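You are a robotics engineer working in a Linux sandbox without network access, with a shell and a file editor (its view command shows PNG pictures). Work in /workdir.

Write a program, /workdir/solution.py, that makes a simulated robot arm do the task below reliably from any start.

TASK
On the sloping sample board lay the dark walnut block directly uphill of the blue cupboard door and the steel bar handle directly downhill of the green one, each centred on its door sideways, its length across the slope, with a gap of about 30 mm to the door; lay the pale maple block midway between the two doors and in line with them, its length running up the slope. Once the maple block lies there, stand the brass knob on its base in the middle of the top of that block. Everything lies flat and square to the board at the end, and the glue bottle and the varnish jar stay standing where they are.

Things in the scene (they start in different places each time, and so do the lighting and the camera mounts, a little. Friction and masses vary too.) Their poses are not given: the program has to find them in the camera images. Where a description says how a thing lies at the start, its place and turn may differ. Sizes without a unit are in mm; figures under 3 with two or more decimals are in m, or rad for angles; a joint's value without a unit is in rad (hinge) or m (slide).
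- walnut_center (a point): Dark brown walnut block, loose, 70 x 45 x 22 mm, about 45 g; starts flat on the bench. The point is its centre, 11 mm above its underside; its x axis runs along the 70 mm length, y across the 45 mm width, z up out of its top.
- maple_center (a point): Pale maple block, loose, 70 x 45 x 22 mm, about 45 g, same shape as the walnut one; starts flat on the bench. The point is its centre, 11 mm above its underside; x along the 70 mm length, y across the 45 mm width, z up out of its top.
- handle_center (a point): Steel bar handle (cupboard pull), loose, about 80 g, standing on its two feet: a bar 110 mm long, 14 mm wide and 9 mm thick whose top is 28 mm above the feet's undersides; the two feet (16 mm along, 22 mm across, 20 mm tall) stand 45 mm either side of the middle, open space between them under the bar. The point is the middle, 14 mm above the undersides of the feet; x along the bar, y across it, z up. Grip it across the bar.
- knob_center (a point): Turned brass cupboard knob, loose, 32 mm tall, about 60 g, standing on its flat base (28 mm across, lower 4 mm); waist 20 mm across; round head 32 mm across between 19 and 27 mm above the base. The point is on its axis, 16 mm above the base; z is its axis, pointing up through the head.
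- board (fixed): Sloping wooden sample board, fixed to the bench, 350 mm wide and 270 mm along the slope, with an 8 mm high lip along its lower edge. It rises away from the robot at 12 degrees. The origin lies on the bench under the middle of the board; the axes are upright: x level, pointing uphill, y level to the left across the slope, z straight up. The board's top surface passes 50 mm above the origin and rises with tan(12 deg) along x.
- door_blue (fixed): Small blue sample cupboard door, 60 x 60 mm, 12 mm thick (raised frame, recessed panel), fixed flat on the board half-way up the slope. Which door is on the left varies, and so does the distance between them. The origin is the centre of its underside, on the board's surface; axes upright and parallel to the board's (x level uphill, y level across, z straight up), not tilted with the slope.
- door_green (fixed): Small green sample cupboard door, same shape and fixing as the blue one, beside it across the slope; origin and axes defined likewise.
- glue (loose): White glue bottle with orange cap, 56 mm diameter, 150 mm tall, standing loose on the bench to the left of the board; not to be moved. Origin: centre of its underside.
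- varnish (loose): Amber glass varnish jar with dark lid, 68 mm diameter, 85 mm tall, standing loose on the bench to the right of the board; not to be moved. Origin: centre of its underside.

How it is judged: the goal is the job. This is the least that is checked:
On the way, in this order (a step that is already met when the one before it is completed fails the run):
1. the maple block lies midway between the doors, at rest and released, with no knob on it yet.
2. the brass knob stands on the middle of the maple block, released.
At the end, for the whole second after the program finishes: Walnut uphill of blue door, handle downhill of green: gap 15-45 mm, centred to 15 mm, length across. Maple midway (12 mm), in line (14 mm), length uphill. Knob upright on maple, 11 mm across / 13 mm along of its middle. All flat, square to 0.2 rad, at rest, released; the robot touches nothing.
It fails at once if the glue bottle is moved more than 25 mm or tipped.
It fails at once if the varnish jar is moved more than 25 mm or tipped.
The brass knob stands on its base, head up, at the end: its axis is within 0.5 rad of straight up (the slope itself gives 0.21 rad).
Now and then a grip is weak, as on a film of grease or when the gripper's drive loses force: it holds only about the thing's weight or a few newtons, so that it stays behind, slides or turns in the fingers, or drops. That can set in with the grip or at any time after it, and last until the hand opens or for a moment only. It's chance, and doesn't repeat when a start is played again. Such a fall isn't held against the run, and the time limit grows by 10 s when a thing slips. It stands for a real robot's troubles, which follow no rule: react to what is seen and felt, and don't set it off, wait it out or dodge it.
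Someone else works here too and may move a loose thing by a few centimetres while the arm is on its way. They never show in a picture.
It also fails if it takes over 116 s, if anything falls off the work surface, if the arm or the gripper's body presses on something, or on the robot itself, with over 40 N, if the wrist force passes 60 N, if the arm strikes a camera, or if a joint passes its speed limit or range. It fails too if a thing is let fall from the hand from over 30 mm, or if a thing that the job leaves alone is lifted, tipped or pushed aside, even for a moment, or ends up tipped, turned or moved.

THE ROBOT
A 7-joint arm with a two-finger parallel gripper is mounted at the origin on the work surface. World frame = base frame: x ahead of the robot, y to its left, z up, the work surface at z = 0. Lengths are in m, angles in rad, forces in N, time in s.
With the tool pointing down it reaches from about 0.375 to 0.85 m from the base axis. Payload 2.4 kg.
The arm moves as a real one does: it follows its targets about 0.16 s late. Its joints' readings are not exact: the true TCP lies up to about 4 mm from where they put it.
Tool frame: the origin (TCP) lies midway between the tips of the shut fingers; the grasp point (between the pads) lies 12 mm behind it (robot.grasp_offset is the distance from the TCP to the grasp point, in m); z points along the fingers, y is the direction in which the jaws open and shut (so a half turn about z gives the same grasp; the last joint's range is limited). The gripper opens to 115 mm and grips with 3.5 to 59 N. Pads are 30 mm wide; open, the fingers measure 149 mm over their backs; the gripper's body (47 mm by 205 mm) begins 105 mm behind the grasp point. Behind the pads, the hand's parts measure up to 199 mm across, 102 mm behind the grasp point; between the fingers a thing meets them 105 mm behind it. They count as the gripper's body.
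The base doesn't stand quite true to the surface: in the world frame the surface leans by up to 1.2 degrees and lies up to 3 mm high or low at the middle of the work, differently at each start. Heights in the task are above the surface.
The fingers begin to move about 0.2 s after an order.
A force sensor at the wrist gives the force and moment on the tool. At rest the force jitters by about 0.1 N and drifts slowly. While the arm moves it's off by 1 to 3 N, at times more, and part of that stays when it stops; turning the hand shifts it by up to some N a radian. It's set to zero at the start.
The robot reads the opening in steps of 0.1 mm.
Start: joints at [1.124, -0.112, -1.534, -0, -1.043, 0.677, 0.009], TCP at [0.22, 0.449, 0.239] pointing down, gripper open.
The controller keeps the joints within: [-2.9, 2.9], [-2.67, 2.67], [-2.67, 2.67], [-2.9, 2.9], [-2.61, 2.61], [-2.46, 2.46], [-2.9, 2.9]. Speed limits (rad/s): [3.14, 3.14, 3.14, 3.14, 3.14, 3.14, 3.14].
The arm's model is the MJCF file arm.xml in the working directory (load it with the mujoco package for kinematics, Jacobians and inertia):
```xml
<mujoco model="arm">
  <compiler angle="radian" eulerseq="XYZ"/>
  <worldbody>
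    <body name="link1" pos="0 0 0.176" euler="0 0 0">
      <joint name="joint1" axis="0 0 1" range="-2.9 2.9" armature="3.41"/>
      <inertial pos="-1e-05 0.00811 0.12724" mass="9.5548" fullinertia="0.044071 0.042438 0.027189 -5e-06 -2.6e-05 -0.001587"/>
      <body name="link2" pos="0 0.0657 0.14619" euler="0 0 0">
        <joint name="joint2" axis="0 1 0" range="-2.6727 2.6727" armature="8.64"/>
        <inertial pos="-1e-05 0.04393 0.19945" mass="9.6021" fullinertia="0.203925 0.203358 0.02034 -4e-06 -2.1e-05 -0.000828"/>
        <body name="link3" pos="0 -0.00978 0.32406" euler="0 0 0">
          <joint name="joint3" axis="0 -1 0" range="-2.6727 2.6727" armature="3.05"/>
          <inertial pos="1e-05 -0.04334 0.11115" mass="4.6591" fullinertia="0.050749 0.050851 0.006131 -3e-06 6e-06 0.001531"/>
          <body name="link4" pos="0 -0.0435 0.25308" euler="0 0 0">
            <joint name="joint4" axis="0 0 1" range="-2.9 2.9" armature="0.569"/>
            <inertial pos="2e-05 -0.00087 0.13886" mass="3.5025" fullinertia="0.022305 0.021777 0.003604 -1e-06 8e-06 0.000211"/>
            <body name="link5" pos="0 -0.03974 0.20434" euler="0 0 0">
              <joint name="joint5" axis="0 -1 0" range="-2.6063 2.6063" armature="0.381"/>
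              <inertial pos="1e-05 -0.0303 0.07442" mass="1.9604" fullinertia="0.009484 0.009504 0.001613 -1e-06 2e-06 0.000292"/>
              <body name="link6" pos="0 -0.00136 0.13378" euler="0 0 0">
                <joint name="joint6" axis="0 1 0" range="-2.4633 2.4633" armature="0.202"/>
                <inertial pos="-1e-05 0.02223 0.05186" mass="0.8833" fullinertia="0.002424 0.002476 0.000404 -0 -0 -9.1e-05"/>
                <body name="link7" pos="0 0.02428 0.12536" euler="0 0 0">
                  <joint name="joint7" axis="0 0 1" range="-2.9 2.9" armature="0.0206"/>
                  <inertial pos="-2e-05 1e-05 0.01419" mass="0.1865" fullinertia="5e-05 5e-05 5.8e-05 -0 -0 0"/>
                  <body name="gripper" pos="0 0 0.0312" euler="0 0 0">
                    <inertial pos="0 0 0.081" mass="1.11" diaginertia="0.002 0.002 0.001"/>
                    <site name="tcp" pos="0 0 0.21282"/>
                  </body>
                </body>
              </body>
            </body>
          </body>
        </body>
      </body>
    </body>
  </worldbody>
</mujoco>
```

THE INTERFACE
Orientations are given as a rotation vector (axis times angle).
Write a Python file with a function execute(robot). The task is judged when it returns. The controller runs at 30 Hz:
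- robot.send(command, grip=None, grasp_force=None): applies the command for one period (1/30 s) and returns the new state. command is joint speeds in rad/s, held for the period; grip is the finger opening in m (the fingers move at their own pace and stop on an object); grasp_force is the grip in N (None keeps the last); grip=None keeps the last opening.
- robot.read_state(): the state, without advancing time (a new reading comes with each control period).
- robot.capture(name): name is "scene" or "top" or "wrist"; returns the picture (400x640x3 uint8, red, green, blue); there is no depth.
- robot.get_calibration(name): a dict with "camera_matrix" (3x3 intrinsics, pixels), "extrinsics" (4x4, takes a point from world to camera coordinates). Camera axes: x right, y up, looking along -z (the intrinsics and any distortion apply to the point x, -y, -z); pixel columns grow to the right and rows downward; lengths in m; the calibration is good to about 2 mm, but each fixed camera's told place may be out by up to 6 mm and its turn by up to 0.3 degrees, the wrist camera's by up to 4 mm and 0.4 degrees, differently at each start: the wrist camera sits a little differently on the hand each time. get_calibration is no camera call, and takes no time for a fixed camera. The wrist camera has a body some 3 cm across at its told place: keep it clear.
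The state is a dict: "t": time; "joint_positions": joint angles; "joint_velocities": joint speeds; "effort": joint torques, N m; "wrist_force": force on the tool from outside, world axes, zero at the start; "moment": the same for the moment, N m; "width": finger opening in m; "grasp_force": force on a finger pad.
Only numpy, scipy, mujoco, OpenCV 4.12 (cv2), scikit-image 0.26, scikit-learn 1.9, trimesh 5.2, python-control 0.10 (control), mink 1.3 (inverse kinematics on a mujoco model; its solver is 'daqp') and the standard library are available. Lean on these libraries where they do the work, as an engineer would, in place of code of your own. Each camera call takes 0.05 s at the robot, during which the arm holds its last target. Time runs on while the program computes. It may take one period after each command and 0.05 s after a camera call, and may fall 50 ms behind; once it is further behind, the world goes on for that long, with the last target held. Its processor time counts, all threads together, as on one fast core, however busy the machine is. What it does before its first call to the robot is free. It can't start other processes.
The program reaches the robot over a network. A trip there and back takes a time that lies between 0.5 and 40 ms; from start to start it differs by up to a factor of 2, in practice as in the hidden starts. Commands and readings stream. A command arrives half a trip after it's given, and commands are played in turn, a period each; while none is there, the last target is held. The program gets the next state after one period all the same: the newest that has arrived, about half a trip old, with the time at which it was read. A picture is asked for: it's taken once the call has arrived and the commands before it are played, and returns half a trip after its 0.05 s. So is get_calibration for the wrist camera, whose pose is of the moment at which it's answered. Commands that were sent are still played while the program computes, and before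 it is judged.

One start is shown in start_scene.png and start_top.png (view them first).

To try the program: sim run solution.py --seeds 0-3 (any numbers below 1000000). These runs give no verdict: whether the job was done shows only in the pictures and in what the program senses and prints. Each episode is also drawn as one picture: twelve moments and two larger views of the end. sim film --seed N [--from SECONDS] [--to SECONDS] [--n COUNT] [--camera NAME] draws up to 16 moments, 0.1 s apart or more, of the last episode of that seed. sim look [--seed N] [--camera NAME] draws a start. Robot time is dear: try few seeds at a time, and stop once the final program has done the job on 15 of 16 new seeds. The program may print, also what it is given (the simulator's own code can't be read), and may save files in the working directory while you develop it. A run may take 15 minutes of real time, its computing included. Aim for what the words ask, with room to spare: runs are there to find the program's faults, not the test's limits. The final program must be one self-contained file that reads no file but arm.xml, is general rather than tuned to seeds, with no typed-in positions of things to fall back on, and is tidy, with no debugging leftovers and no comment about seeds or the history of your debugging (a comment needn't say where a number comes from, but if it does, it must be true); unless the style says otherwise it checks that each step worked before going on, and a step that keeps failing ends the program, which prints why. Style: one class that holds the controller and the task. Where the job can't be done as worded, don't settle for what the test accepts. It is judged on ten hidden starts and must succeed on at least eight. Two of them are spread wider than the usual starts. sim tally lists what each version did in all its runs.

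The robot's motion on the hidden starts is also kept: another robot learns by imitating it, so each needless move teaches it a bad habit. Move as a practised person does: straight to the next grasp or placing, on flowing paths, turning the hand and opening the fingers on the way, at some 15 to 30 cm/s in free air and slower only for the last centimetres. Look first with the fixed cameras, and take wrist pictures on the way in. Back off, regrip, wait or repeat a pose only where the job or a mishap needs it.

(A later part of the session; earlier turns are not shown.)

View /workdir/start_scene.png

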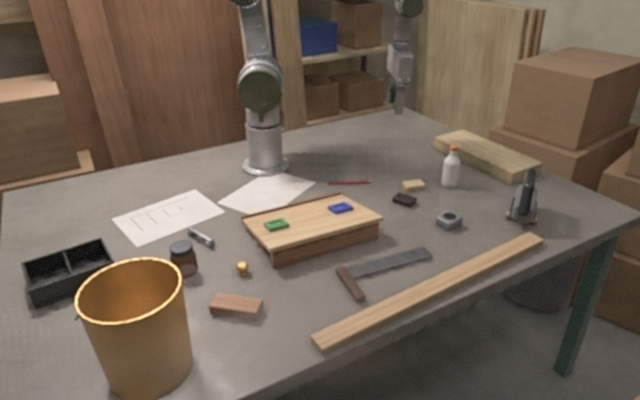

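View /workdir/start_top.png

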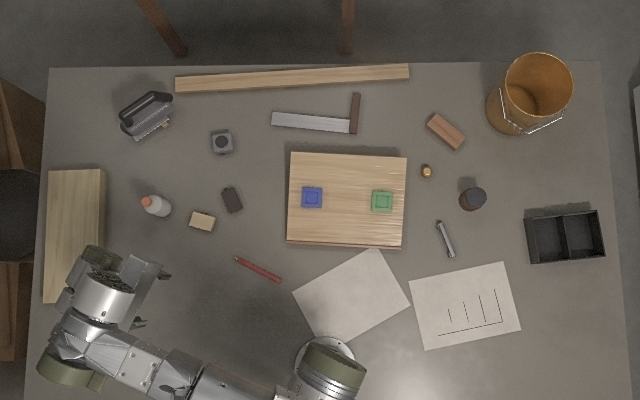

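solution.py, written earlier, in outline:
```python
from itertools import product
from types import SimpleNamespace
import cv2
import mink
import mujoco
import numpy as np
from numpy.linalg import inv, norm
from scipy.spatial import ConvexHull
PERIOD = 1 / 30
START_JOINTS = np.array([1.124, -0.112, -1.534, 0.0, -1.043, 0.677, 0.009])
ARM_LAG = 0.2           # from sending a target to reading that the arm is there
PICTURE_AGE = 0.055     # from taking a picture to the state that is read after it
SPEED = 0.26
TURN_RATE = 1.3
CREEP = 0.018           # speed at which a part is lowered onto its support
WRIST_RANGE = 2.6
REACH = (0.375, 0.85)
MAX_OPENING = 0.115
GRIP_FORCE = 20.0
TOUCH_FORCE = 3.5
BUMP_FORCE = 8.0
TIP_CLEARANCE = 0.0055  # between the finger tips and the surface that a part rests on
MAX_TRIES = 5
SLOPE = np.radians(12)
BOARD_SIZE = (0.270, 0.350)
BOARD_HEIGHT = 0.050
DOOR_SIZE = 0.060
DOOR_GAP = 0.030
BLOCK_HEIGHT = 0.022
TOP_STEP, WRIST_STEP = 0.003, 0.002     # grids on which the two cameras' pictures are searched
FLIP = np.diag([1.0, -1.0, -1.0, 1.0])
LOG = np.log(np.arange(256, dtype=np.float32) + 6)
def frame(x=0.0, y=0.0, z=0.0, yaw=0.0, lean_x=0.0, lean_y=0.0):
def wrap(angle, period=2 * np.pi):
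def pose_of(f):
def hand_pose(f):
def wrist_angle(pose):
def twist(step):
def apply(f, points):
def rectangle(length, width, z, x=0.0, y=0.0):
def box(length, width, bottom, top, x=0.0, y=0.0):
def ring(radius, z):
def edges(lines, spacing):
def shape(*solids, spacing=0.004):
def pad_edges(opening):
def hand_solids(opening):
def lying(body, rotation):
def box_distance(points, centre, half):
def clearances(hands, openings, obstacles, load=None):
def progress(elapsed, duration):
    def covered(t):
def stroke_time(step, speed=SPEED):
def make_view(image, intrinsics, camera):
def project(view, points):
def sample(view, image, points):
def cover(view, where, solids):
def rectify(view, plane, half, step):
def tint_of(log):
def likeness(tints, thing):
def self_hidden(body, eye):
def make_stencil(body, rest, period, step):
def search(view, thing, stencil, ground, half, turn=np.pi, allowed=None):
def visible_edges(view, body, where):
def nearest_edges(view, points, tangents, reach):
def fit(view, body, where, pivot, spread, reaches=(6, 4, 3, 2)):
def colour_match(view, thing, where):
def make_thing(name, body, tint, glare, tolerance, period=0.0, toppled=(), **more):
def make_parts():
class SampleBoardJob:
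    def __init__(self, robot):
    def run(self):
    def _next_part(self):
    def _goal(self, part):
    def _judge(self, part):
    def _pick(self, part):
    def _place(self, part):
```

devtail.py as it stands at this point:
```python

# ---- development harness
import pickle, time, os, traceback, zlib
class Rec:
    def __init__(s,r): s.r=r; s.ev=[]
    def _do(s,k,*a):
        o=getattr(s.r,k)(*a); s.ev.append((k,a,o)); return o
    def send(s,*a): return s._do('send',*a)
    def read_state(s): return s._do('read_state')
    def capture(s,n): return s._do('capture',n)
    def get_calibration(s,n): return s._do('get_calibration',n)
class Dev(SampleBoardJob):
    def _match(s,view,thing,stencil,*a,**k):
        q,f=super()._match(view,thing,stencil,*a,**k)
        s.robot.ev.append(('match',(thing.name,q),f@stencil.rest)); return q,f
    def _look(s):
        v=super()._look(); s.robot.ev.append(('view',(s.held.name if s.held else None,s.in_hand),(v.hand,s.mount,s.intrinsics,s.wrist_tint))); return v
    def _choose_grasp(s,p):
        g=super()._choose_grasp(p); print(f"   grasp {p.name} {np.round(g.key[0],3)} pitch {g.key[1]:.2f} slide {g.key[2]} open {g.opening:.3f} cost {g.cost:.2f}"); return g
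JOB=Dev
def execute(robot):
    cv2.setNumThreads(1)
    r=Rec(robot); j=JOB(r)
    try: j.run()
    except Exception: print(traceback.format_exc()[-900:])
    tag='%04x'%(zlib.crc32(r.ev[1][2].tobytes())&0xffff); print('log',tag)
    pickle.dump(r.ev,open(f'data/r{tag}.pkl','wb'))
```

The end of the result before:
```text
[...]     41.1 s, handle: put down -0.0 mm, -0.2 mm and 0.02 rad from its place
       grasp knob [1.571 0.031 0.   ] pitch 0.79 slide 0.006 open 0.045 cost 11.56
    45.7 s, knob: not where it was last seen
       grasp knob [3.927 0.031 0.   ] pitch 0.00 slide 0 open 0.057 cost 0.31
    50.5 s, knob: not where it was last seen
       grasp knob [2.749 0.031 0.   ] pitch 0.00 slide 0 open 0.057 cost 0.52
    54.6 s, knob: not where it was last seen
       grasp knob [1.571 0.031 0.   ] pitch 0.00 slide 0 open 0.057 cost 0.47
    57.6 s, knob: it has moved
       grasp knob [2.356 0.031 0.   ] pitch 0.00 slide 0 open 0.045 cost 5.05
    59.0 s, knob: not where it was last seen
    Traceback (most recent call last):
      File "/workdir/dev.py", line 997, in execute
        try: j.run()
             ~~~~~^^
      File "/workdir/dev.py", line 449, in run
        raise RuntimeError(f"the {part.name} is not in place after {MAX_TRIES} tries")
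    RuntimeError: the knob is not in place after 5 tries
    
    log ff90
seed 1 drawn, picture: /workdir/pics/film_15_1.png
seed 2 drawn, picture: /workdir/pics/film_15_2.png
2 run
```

```bash
cd /workdir; cat > show.py <<'E'
import sys,pickle,cv2,numpy as np
from solution import *
np.set_printoptions(precision=1,suppress=True,linewidth=200)
def looks(tag):
    ev=pickle.load(open(f'data/r{tag}.pkl','rb')); L=[]; st=None; cur=None
    for k,a,o in ev:
        if k in('send','read_state'): st=o
        if k=='capture':
            im=o
            if a[0]=='top': cur=None
        if k=='view': cur=SimpleNamespace(im=im,st=st,held=a[0],in_hand=a[1],hand=o[0],mount=o[1],K=o[2],tint=o[3],m=[]); L.append(cur)
        if k=='match' and cur: cur.m.append((a[0],a[1],o))
    return L
def view(l):
    v=make_view(l.im,l.K,l.hand@l.mount); v.hand=l.hand; v.bench_tint=l.tint; cover(v,l.hand,hand_solids(l.st['width'])); return v
J=SampleBoardJob(None); TH={t.name:t for t in J.parts+J.doors}
if __name__=='__main__':
    L=looks(sys.argv[1]); t0,t1=map(float,sys.argv[2:4]); o=[]
    for l in L:
        if not t0<=l.st['t']<=t1: continue
        v=view(l); im=l.im[...,::-1].copy(); im[v.free==0]//=2
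        print(f"{l.st['t']:.1f}",[(n[:3],round(float(q),2),round(float(colour_match(v,TH[n],F)),2),pose_of(F)[:4]*1e3) for n,q,F in l.m[:5]])
        for n,q,F in l.m:
            for u in project(v,visible_edges(v,TH[n].body,F)[0]): im[int(u[1]+.5),int(u[0]+.5)]=(0,0,255) if q>.75 else (255,0,0)
        cv2.putText(im,f"{l.st['t']:.1f}",(5,15),0,.5,(0,0,255)); o.append(im)
    o=o[:12]; o+=[o[0]*0]*(-len(o)%3); cv2.imwrite('m.png',np.vstack([np.hstack(o[i:i+3]) for i in range(0,len(o),3)]))
E
python show.py 9d33 0 99; python show.py 9d33 26 99 >/dev/null; cp m.png m0.png; python show.py ff90 0 47;  python show.py ff90 28 47 >/dev/null
```

View /workdir/m0.png

View /workdir/m.png

```text
2.8 [('wal', 1.31, 0.98, array([ 427.6,  361.7,   -3.7, 2221.7]))]
3.5 [('wal', 1.15, 0.97, array([ 428.4,  361.1,   -4.3, 2206.5]))]
6.9 [('blu', 1.21, 0.96, array([509.1, -68.6,  48.7, 138.8]))]
7.7 []
9.5 [('wal', 1.13, 0.96, array([ 588.6,  -56. ,   60.5, 1706.3]))]
10.8 [('han', 0.32, 0.05, array([  623.7,  -287.8,     0.1, -2000.2])), ('han', 0.32, 0.05, array([  623.7,  -287.8,     0.1, -2000.2]))]
11.5 [('han', 0.81, 0.92, array([ 609.7, -284.1,   -3.3, 1258.5]))]
15.1 [('gre', 0.96, 0.9, array([479.9, 152.3,  50.9, 130.5]))]
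15.9 [('gre', 1.2, 0.95, array([478.8, 160.3,  51.9, 135.7]))]
17.4 [('han', 0.99, 0.91, array([ 412.5,  148.2,   36.7, 1705.1]))]
18.9 [('map', 1.27, 0.98, array([603.2, 358.1,  -6.1, 610.3]))]
19.6 [('map', 1.26, 0.97, array([602.3, 357.6,  -6.2, 624.4]))]
22.7 [('gre', 1.23, 0.78, array([479. , 161.1,  49.4, 139.9]))]
23.5 [('blu', 0.75, 0.6, array([509.1, -64.8,  49.7, 144. ])), ('gre', 1.2, 0.93, array([478.5, 154.9,  52.5, 133. ]))]
25.1 [('map', 1.13, 1.0, array([494.5,  43.6,  46.8, 150.1]))]
26.9 [('kno', 1.08, 0.75, array([ 351. , -317.3,    0.6,   -2. ]))]
27.6 [('kno', 1.14, 0.81, array([ 350.8, -317.6,    3.3,    2. ]))]
30.9 [('blu', 1.25, 0.87, array([510.2, -73.8,  47.6, 133.4])), ('map', 1.21, 0.96, array([495.3,  42.8,  46.8, 120.5]))]
31.7 [('gre', 1.16, 0.92, array([479.1, 153.4,  52.6, 138.2])), ('map', 0.48, 0.92, array([493.4,  56.5,  48.9, 133.4])), ('map', 0.64, 0.84, array([ 466.2,   86.1,   45.4, 1674.3]))]
33.3 [('kno', 0.71, 0.81, array([490.8,  43.5,  69.6, 120.8])), ('kno', 0.71, 0.81, array([490.8,  43.5,  69.6, 120.8]))]
34.4 [('kno', 0.26, 0.64, array([627.6, 190.2,  -0.9,  -1.3])), ('kno', 0.29, 0.59, array([ 331.6,  144.7,   15. , 1736.7])), ('kno', 0.43, 0.66, array([467.9, -66.5,  41.2, 133.9])), ('kno', 0.3, 0.62, array([  450.7,   151.8,    59.9, -1422.3]))]
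38.4 [('kno', 0.0, 0.0, array([348.5, 457. ,  -0.8,   0. ])), ('kno', 0.0, 0.0, array([315.1, 482. ,  14.9, 628.3])), ('kno', 0.52, 0.67, array([428.3, 194.7,  40.4, 137.4])), ('kno', 0.46, 0.66, array([  451. ,   199.4,    60.9, -1409.2]))]
3.0 [('map', 1.32, 0.94, array([ 467.5,  353.6,   -1.2, 2558.7]))]
3.7 [('map', 1.23, 0.97, array([ 466.5,  353.6,    1.2, 2564.6]))]
7.1 [('blu', 0.86, 0.98, array([ 501. , -173.5,   47.6, -125.2])), ('gre', 1.32, 0.5, array([ 527.3,   41.6,   48.1, -130.5]))]
7.8 [('blu', 1.24, 0.92, array([ 498.7, -178.8,   45.9, -126. ])), ('gre', 1.32, 0.96, array([ 526.6,   43. ,   49.1, -127.3]))]
9.5 [('map', 1.27, 0.99, array([ 513.2,  -68. ,   47.5, 3017. ]))]
11.0 [('han', 0.79, 0.96, array([ 574.3, -357.6,   -3.6, 2480.7]))]
11.7 [('han', 0.93, 0.97, array([ 572.4, -353.3,   -8.2, 2502.8]))]
15.1 [('blu', 1.32, 0.95, array([ 499.6, -179.3,   46.6, -134. ]))]
15.9 [('gre', 1.19, 0.93, array([ 527.7,   43.9,   50. , -134.8]))]
17.3 [('han', 0.87, 0.92, array([ 464.1,   54. ,   33. , 1440.7]))]
19.3 [('wal', 1.0, 0.99, array([ 346.9, -362. ,   -5.7, 1172.3]))]
20.0 [('wal', 1.18, 0.95, array([ 347.2, -361.6,   -7.9, 1172.1]))]
22.8 []
23.6 [('blu', 1.19, 0.9, array([ 499.2, -178.1,   46.4, -121.6]))]
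25.2 [('wal', 1.2, 0.84, array([ 580.1, -187.7,   62.3, 1443.2]))]
27.5 [('kno', 0.89, 0.12, array([558. , 310.8,   1.6,   3.7]))]
28.1 [('kno', 0.98, 0.32, array([557.2, 309.9,   4.7,   3.2]))]
31.5 [('gre', 1.05, 0.86, array([ 527.5,   44. ,   49.2, -121.3])), ('map', 0.94, 1.0, array([ 513.8,  -67.5,   46.1, 3016.2]))]
32.3 [('blu', 1.16, 0.9, array([ 499.9, -178.4,   45.3, -127.7])), ('map', 1.28, 0.79, array([ 514.2,  -66.4,   45.8, 3005.9]))]
33.9 [('kno', 1.21, 0.92, array([ 508.5,  -67.7,   72.5, -137. ]))]
35.1 [('kno', 1.18, 0.92, array([ 509.5,  -68.3,   71.7, -137.9])), ('map', 1.24, 0.39, array([ 515.4,  -66.2,   44.6, 3002.4])), ('wal', 1.28, 1.0, array([ 582.7, -189.3,   61.6, 1448.7])), ('han', 0.74, 0.95, array([ 459.8,   40.8,   33.3, 1441.9])), ('han', 0.74, 0.95, array([ 459.8,   40.8,   33.3, 1441.9]))]
35.3 [('han', 0.13, 0.0, array([ 378.8,  -44. ,   -3.2, 1430.4])), ('han', 0.11, 0.0, array([  398.9,   -59.4,     8.6, -1694.4])), ('han', 0.82, 0.94, array([ 460.1,   43.2,   31.4, 1438.7])), ('han', 0.61, 0.97, array([ 434.2,   50.7,   38. , 1442.5]))]
36.7 [('han', 0.94, 0.9, array([ 461.1,   56.4,   31.9, 1439.2]))]
37.4 [('han', 0.97, 0.88, array([ 462.5,   52.8,   33.6, 1442.1]))]
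38.9 [('gre', 1.27, 0.95, array([ 527.1,   43.6,   50.9, -129.4]))]
39.3 [('gre', 1.23, 0.95, array([ 528.2,   43.9,   51.8, -132.4]))]
41.1 [('han', 1.05, 0.93, array([ 462.3,   53.4,   32.8, 1460.6]))]
42.4 [('kno', 0.66, 0.91, array([ 516.6,  -67. ,   71.6, -135.3])), ('kno', 0.66, 0.91, array([ 516.6,  -67. ,   71.6, -135.3]))]
42.5 [('kno', 0.4, 0.62, array([568.8,  98.6,  -0.6,  -0.3])), ('kno', 0.16, 0.04, array([  399.3,   -62.9,    14.9, -1616.5])), ('kno', 0.38, 0.61, array([ 537.4,   79.5,   49.2, -127.8])), ('kno', 0.33, 0.02, array([  400.5,   -56. ,    40.1, -1704.4]))]
44.9 [('kno', 0.16, 0.05, array([ 398.5,   17.7,   13. , 1566.3])), ('kno', 0.26, 0.62, array([  425.6,    16.8,    14.4, -1557.8]))]
45.7 [('kno', 0.43, 0.64, array([ 370.1, -116.2,   13.8, 1577.7])), ('kno', 0.19, 0.21, array([ 408.1,  -80.2,   13.8, 2367.8]))]
46.8 [('kno', 0.35, 0.55, array([408.7,  96.7,  -3.8,  -0.1])), ('kno', 0.34, 0.16, array([ 384.8,   57. ,   13. , 1411.7])), ('kno', 0.35, 0.56, array([ 421.5, -186.7,   31.2, -125.3])), ('kno', 0.4, 0.07, array([ 419.1,   57.1,   41.3, 1446.4]))]
```

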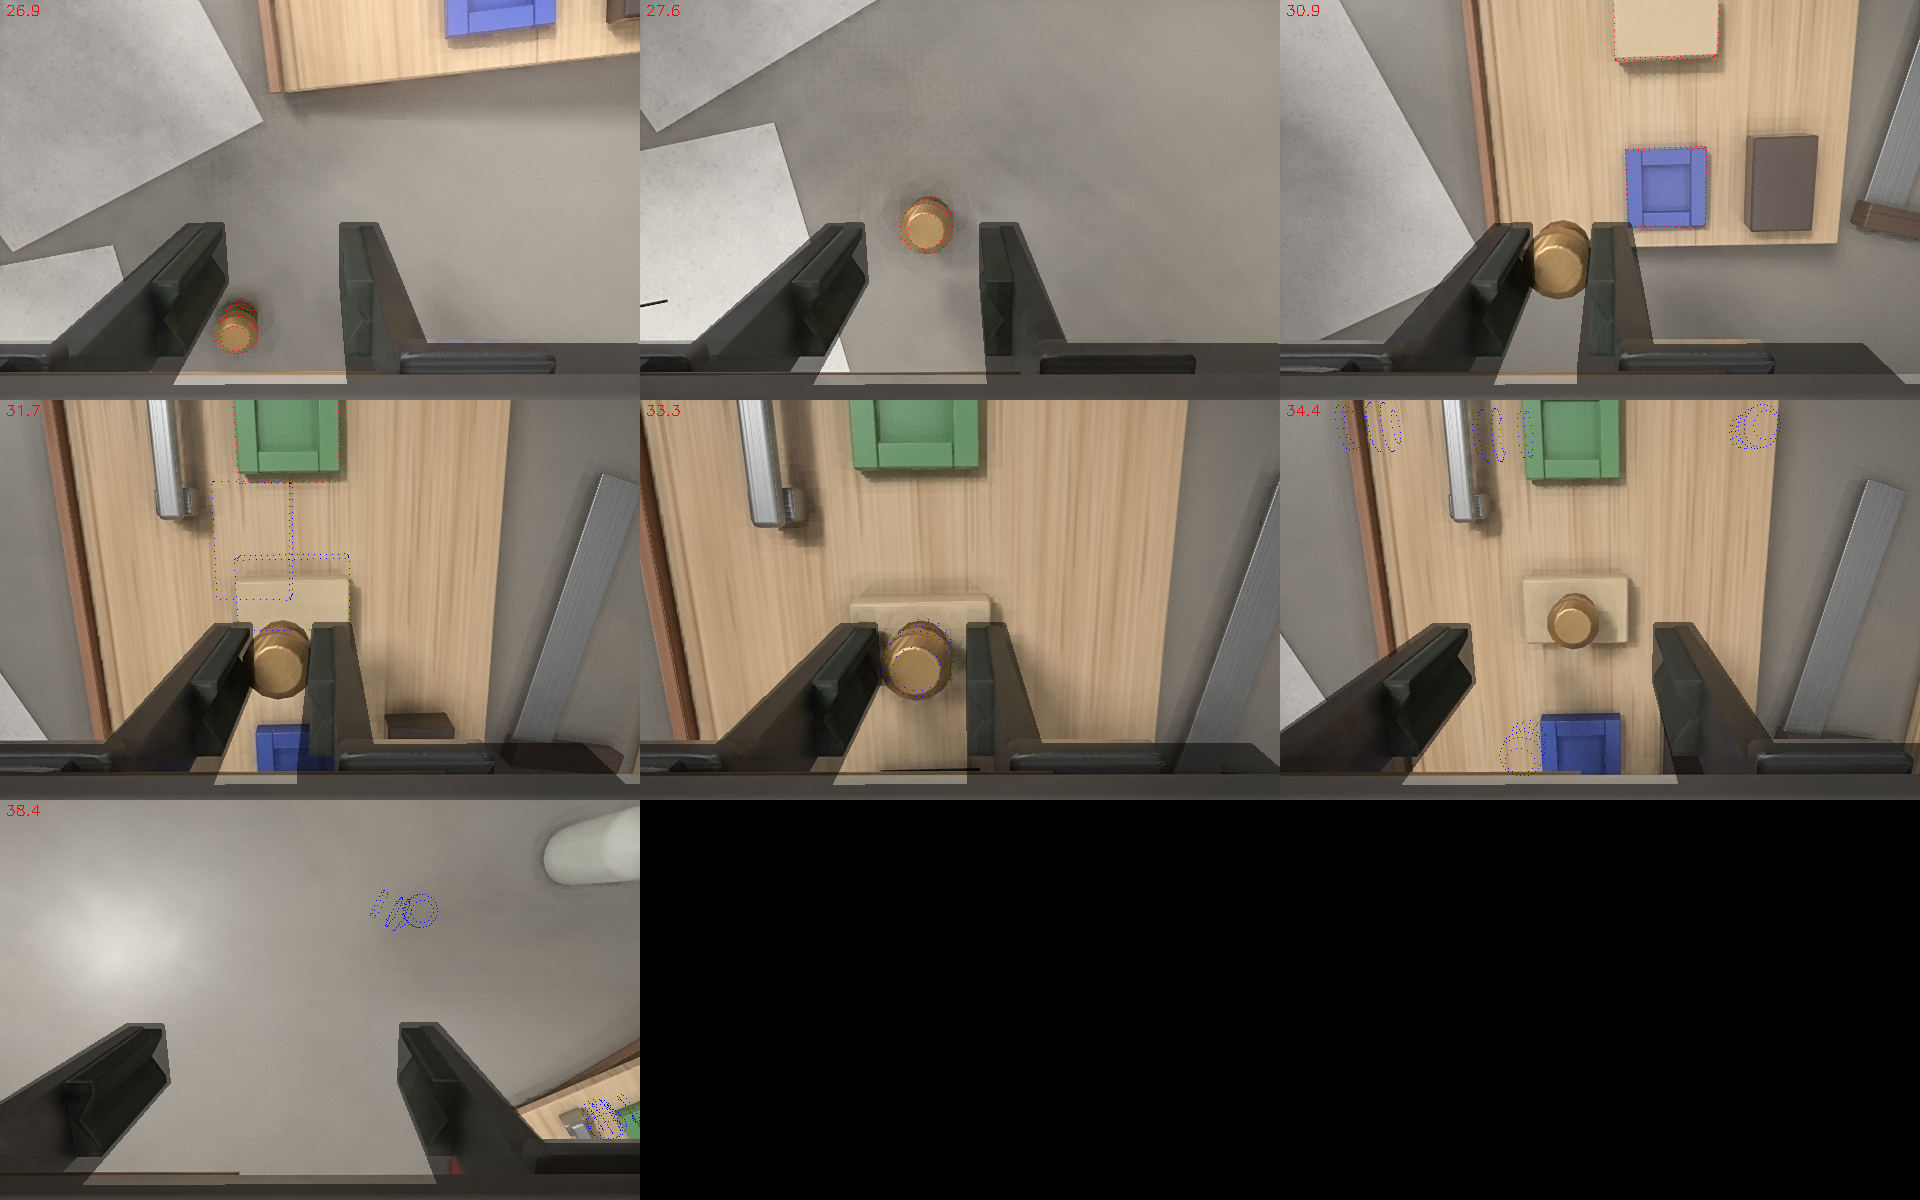

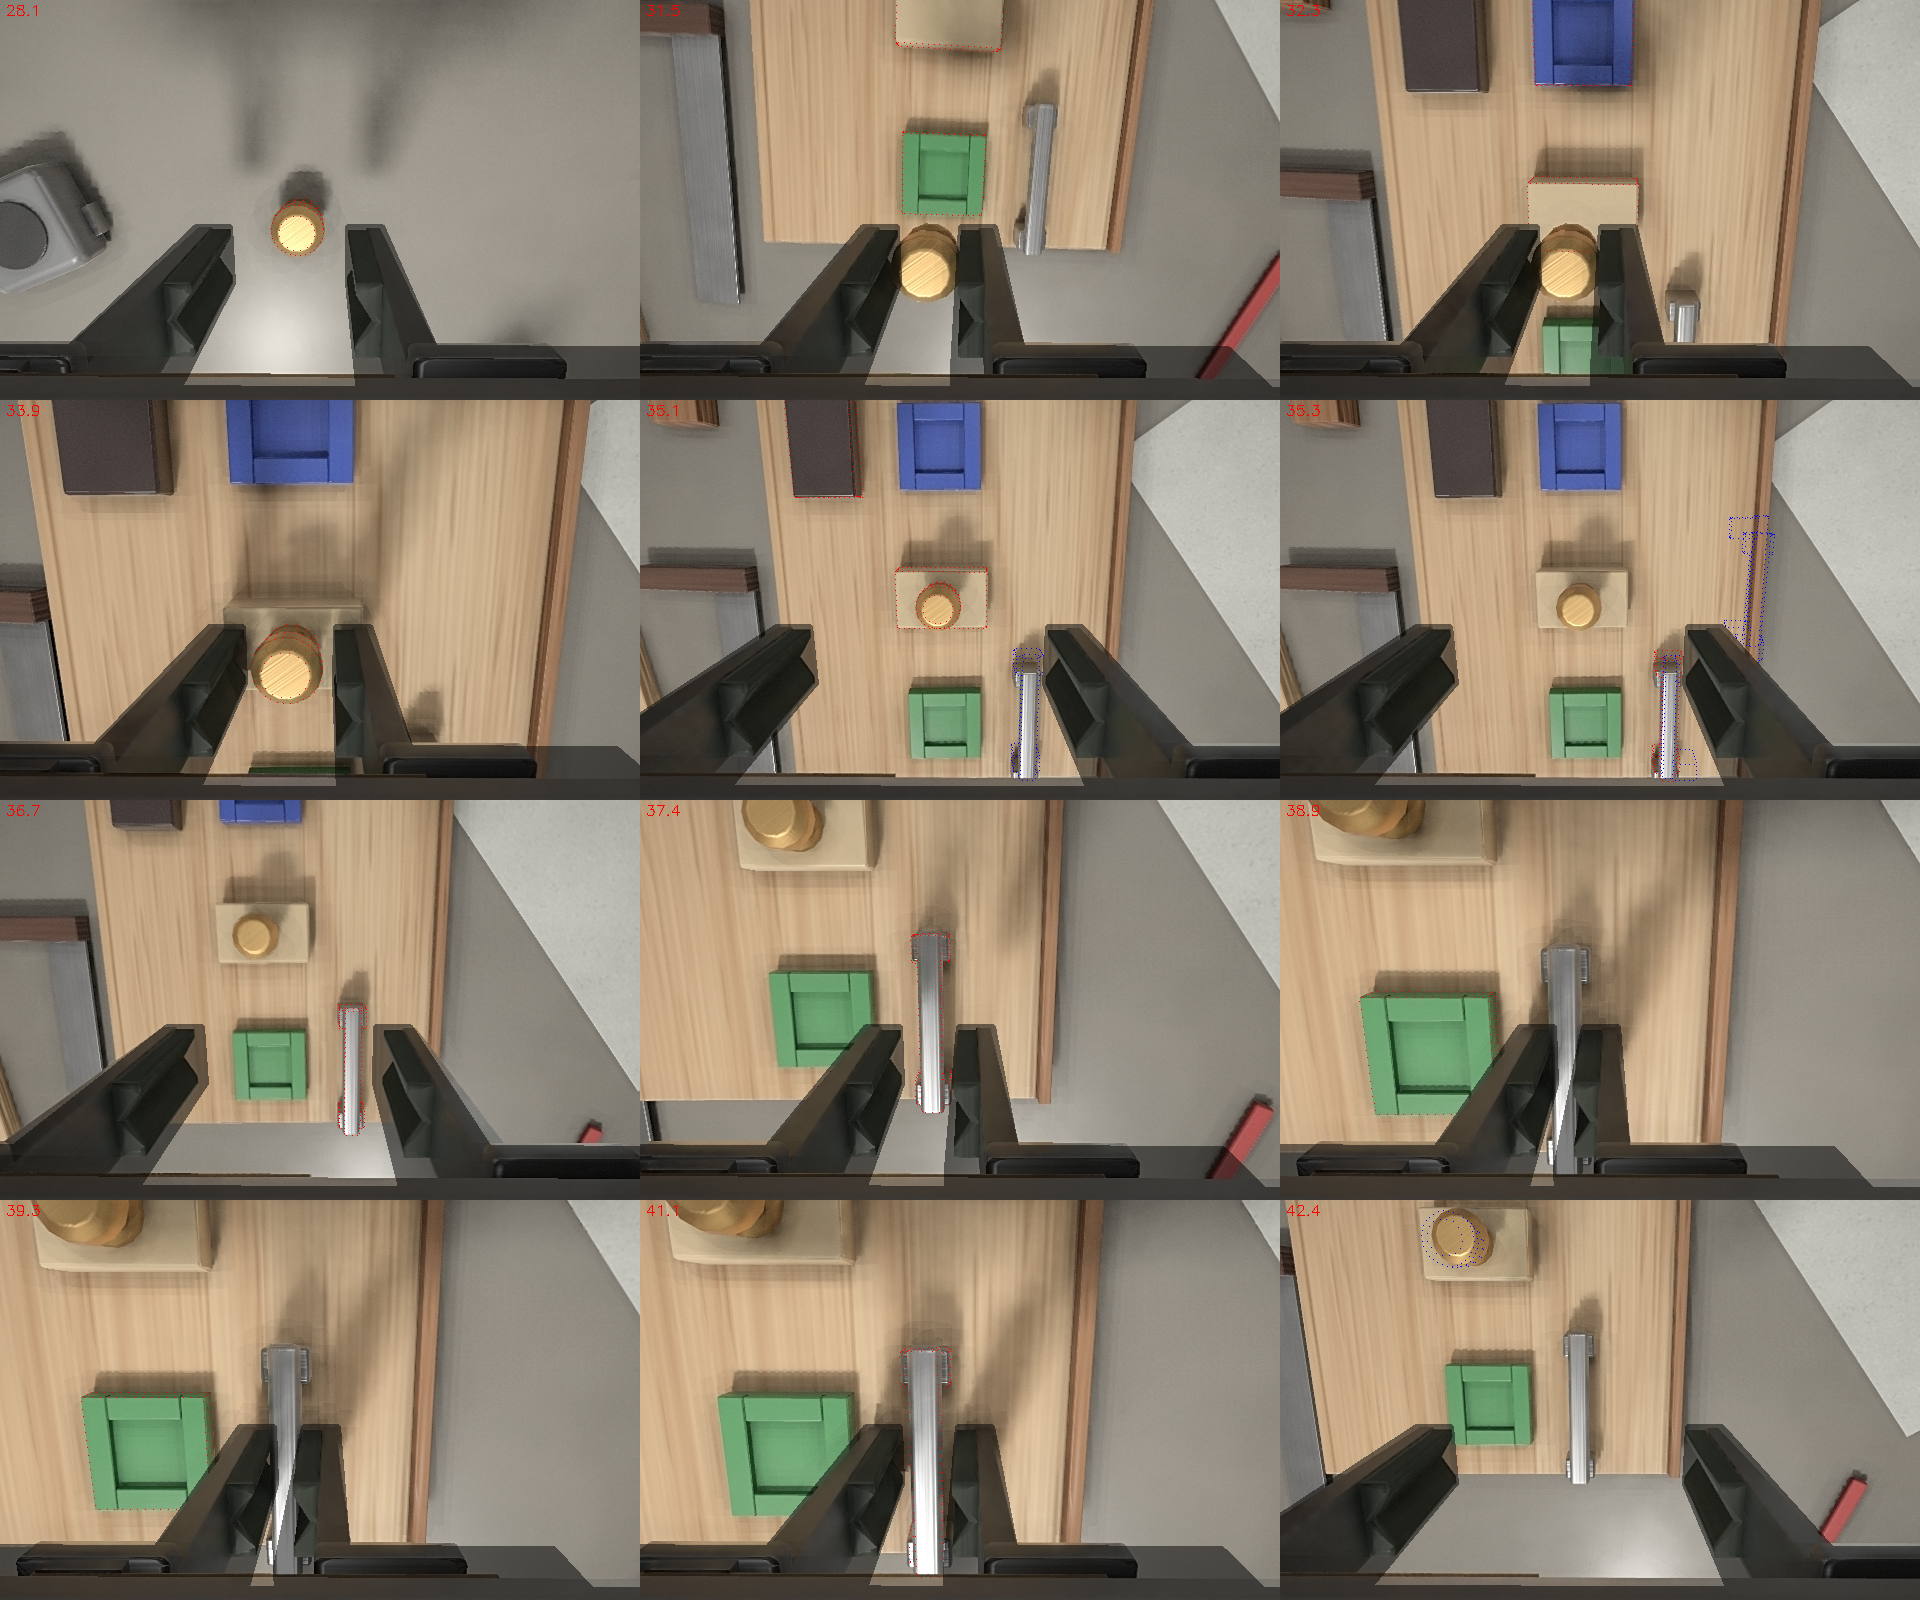

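```bash
cd /workdir; cat > t9.py <<'E'
from show import *
np.set_printoptions(precision=2,suppress=True,linewidth=200)
o=[]
for tag in('9d33','ff90'):
    L=looks(tag)
    for l in L:
        v=view(l)
        for n,q,F in l.m:
            if n=='knob' and (q>.85 or abs(l.st['t']-33.3)<.1):
                im=cv2.resize(l.im[...,::-1],None,fx=4,fy=4,interpolation=cv2.INTER_CUBIC)
                for u in project(v,visible_edges(v,TH[n].body,F)[0]): cv2.circle(im,tuple(((u+.5)*4).astype(int)),1,(0,0,255),-1)
                c=((project(v,apply(F,[0,0,.02]))+.5)*4).astype(int); o.append(cv2.resize(im[c[1]-190:c[1]+190,c[0]-190:c[0]+190],(380,380)))
            if q>.85 and n in('knob','maple block'):
                z=.032 if n=='knob' else .022
                t=lambda P:np.median(tint_of(sample(v,v.log,apply(F,P)))-v.bench_tint,0)
                print(tag,round(l.st['t'],1),n[:4],t(ring(.006,z)),t(ring(.0135,.029)),'around',t(ring(.055,0)))
    ev=pickle.load(open(f'data/r{tag}.pkl','rb')); 
    class Fk:
        def __init__(s): s.i=iter(ev)
        def __getattr__(s,k): return lambda *a:next(s.i)[2]
    j=SampleBoardJob(Fk()); j._survey(); j.robot=Fk(); j.robot.read_state(); v=j._look_down(); print('top board',np.median(tint_of(rectify(v,j._board(),(.12,.16),.005)[0]).reshape(-1,2),0)-v.bench_tint, v.bench_tint,j.wrist_tint)
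o=o[:10]; o+=[o[0]*0]*(-len(o)%5); cv2.imwrite('m.png',np.vstack([np.hstack(o[i:i+5]) for i in range(0,len(o),5)]))
E
python t9.py
```

View /workdir/m.png

```text
9d33 18.9 mapl [0.07 0.13] [0.07 0.13] around [0.01 0.01]
9d33 19.6 mapl [0.07 0.13] [0.07 0.13] around [0.01 0.01]
9d33 25.1 mapl [0.07 0.14] [0.07 0.14] around [0.11 0.15]
9d33 26.9 knob [0.19 0.33] [0.2  0.31] around [0.   0.02]
9d33 27.6 knob [0.18 0.3 ] [0.19 0.3 ] around [0. 0.]
9d33 30.9 mapl [0.07 0.13] [0.07 0.12] around [0.09 0.13]
top board [0.1  0.13] [0.05 0.09] [0.03 0.06]
ff90 3.0 mapl [0.06 0.12] [0.06 0.12] around [ 0. -0.]
ff90 3.7 mapl [0.07 0.13] [0.07 0.13] around [-0. -0.]
ff90 9.5 mapl [0.08 0.15] [0.08 0.15] around [0.12 0.15]
ff90 27.5 knob [-0.03  0.22] [0.18 0.34] around [-0.01 -0.01]
ff90 28.1 knob [0.01 0.27] [0.18 0.35] around [-0. -0.]
ff90 31.5 mapl [0.08 0.14] [0.07 0.14] around [0.11 0.15]
ff90 32.3 mapl [0.07 0.13] [0.07 0.13] around [0.13 0.15]
ff90 33.9 knob [0.13 0.29] [0.19 0.36] around [0.12 0.15]
ff90 35.1 knob [0.15 0.31] [0.21 0.37] around [0.12 0.15]
ff90 35.1 mapl [0.15 0.31] [0.19 0.31] around [0.13 0.15]
ff90 57.6 knob [0.14 0.29] [0.19 0.35] around [0.12 0.14]
top board [0.12 0.15] [0.05 0.08] [0.03 0.07]
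```

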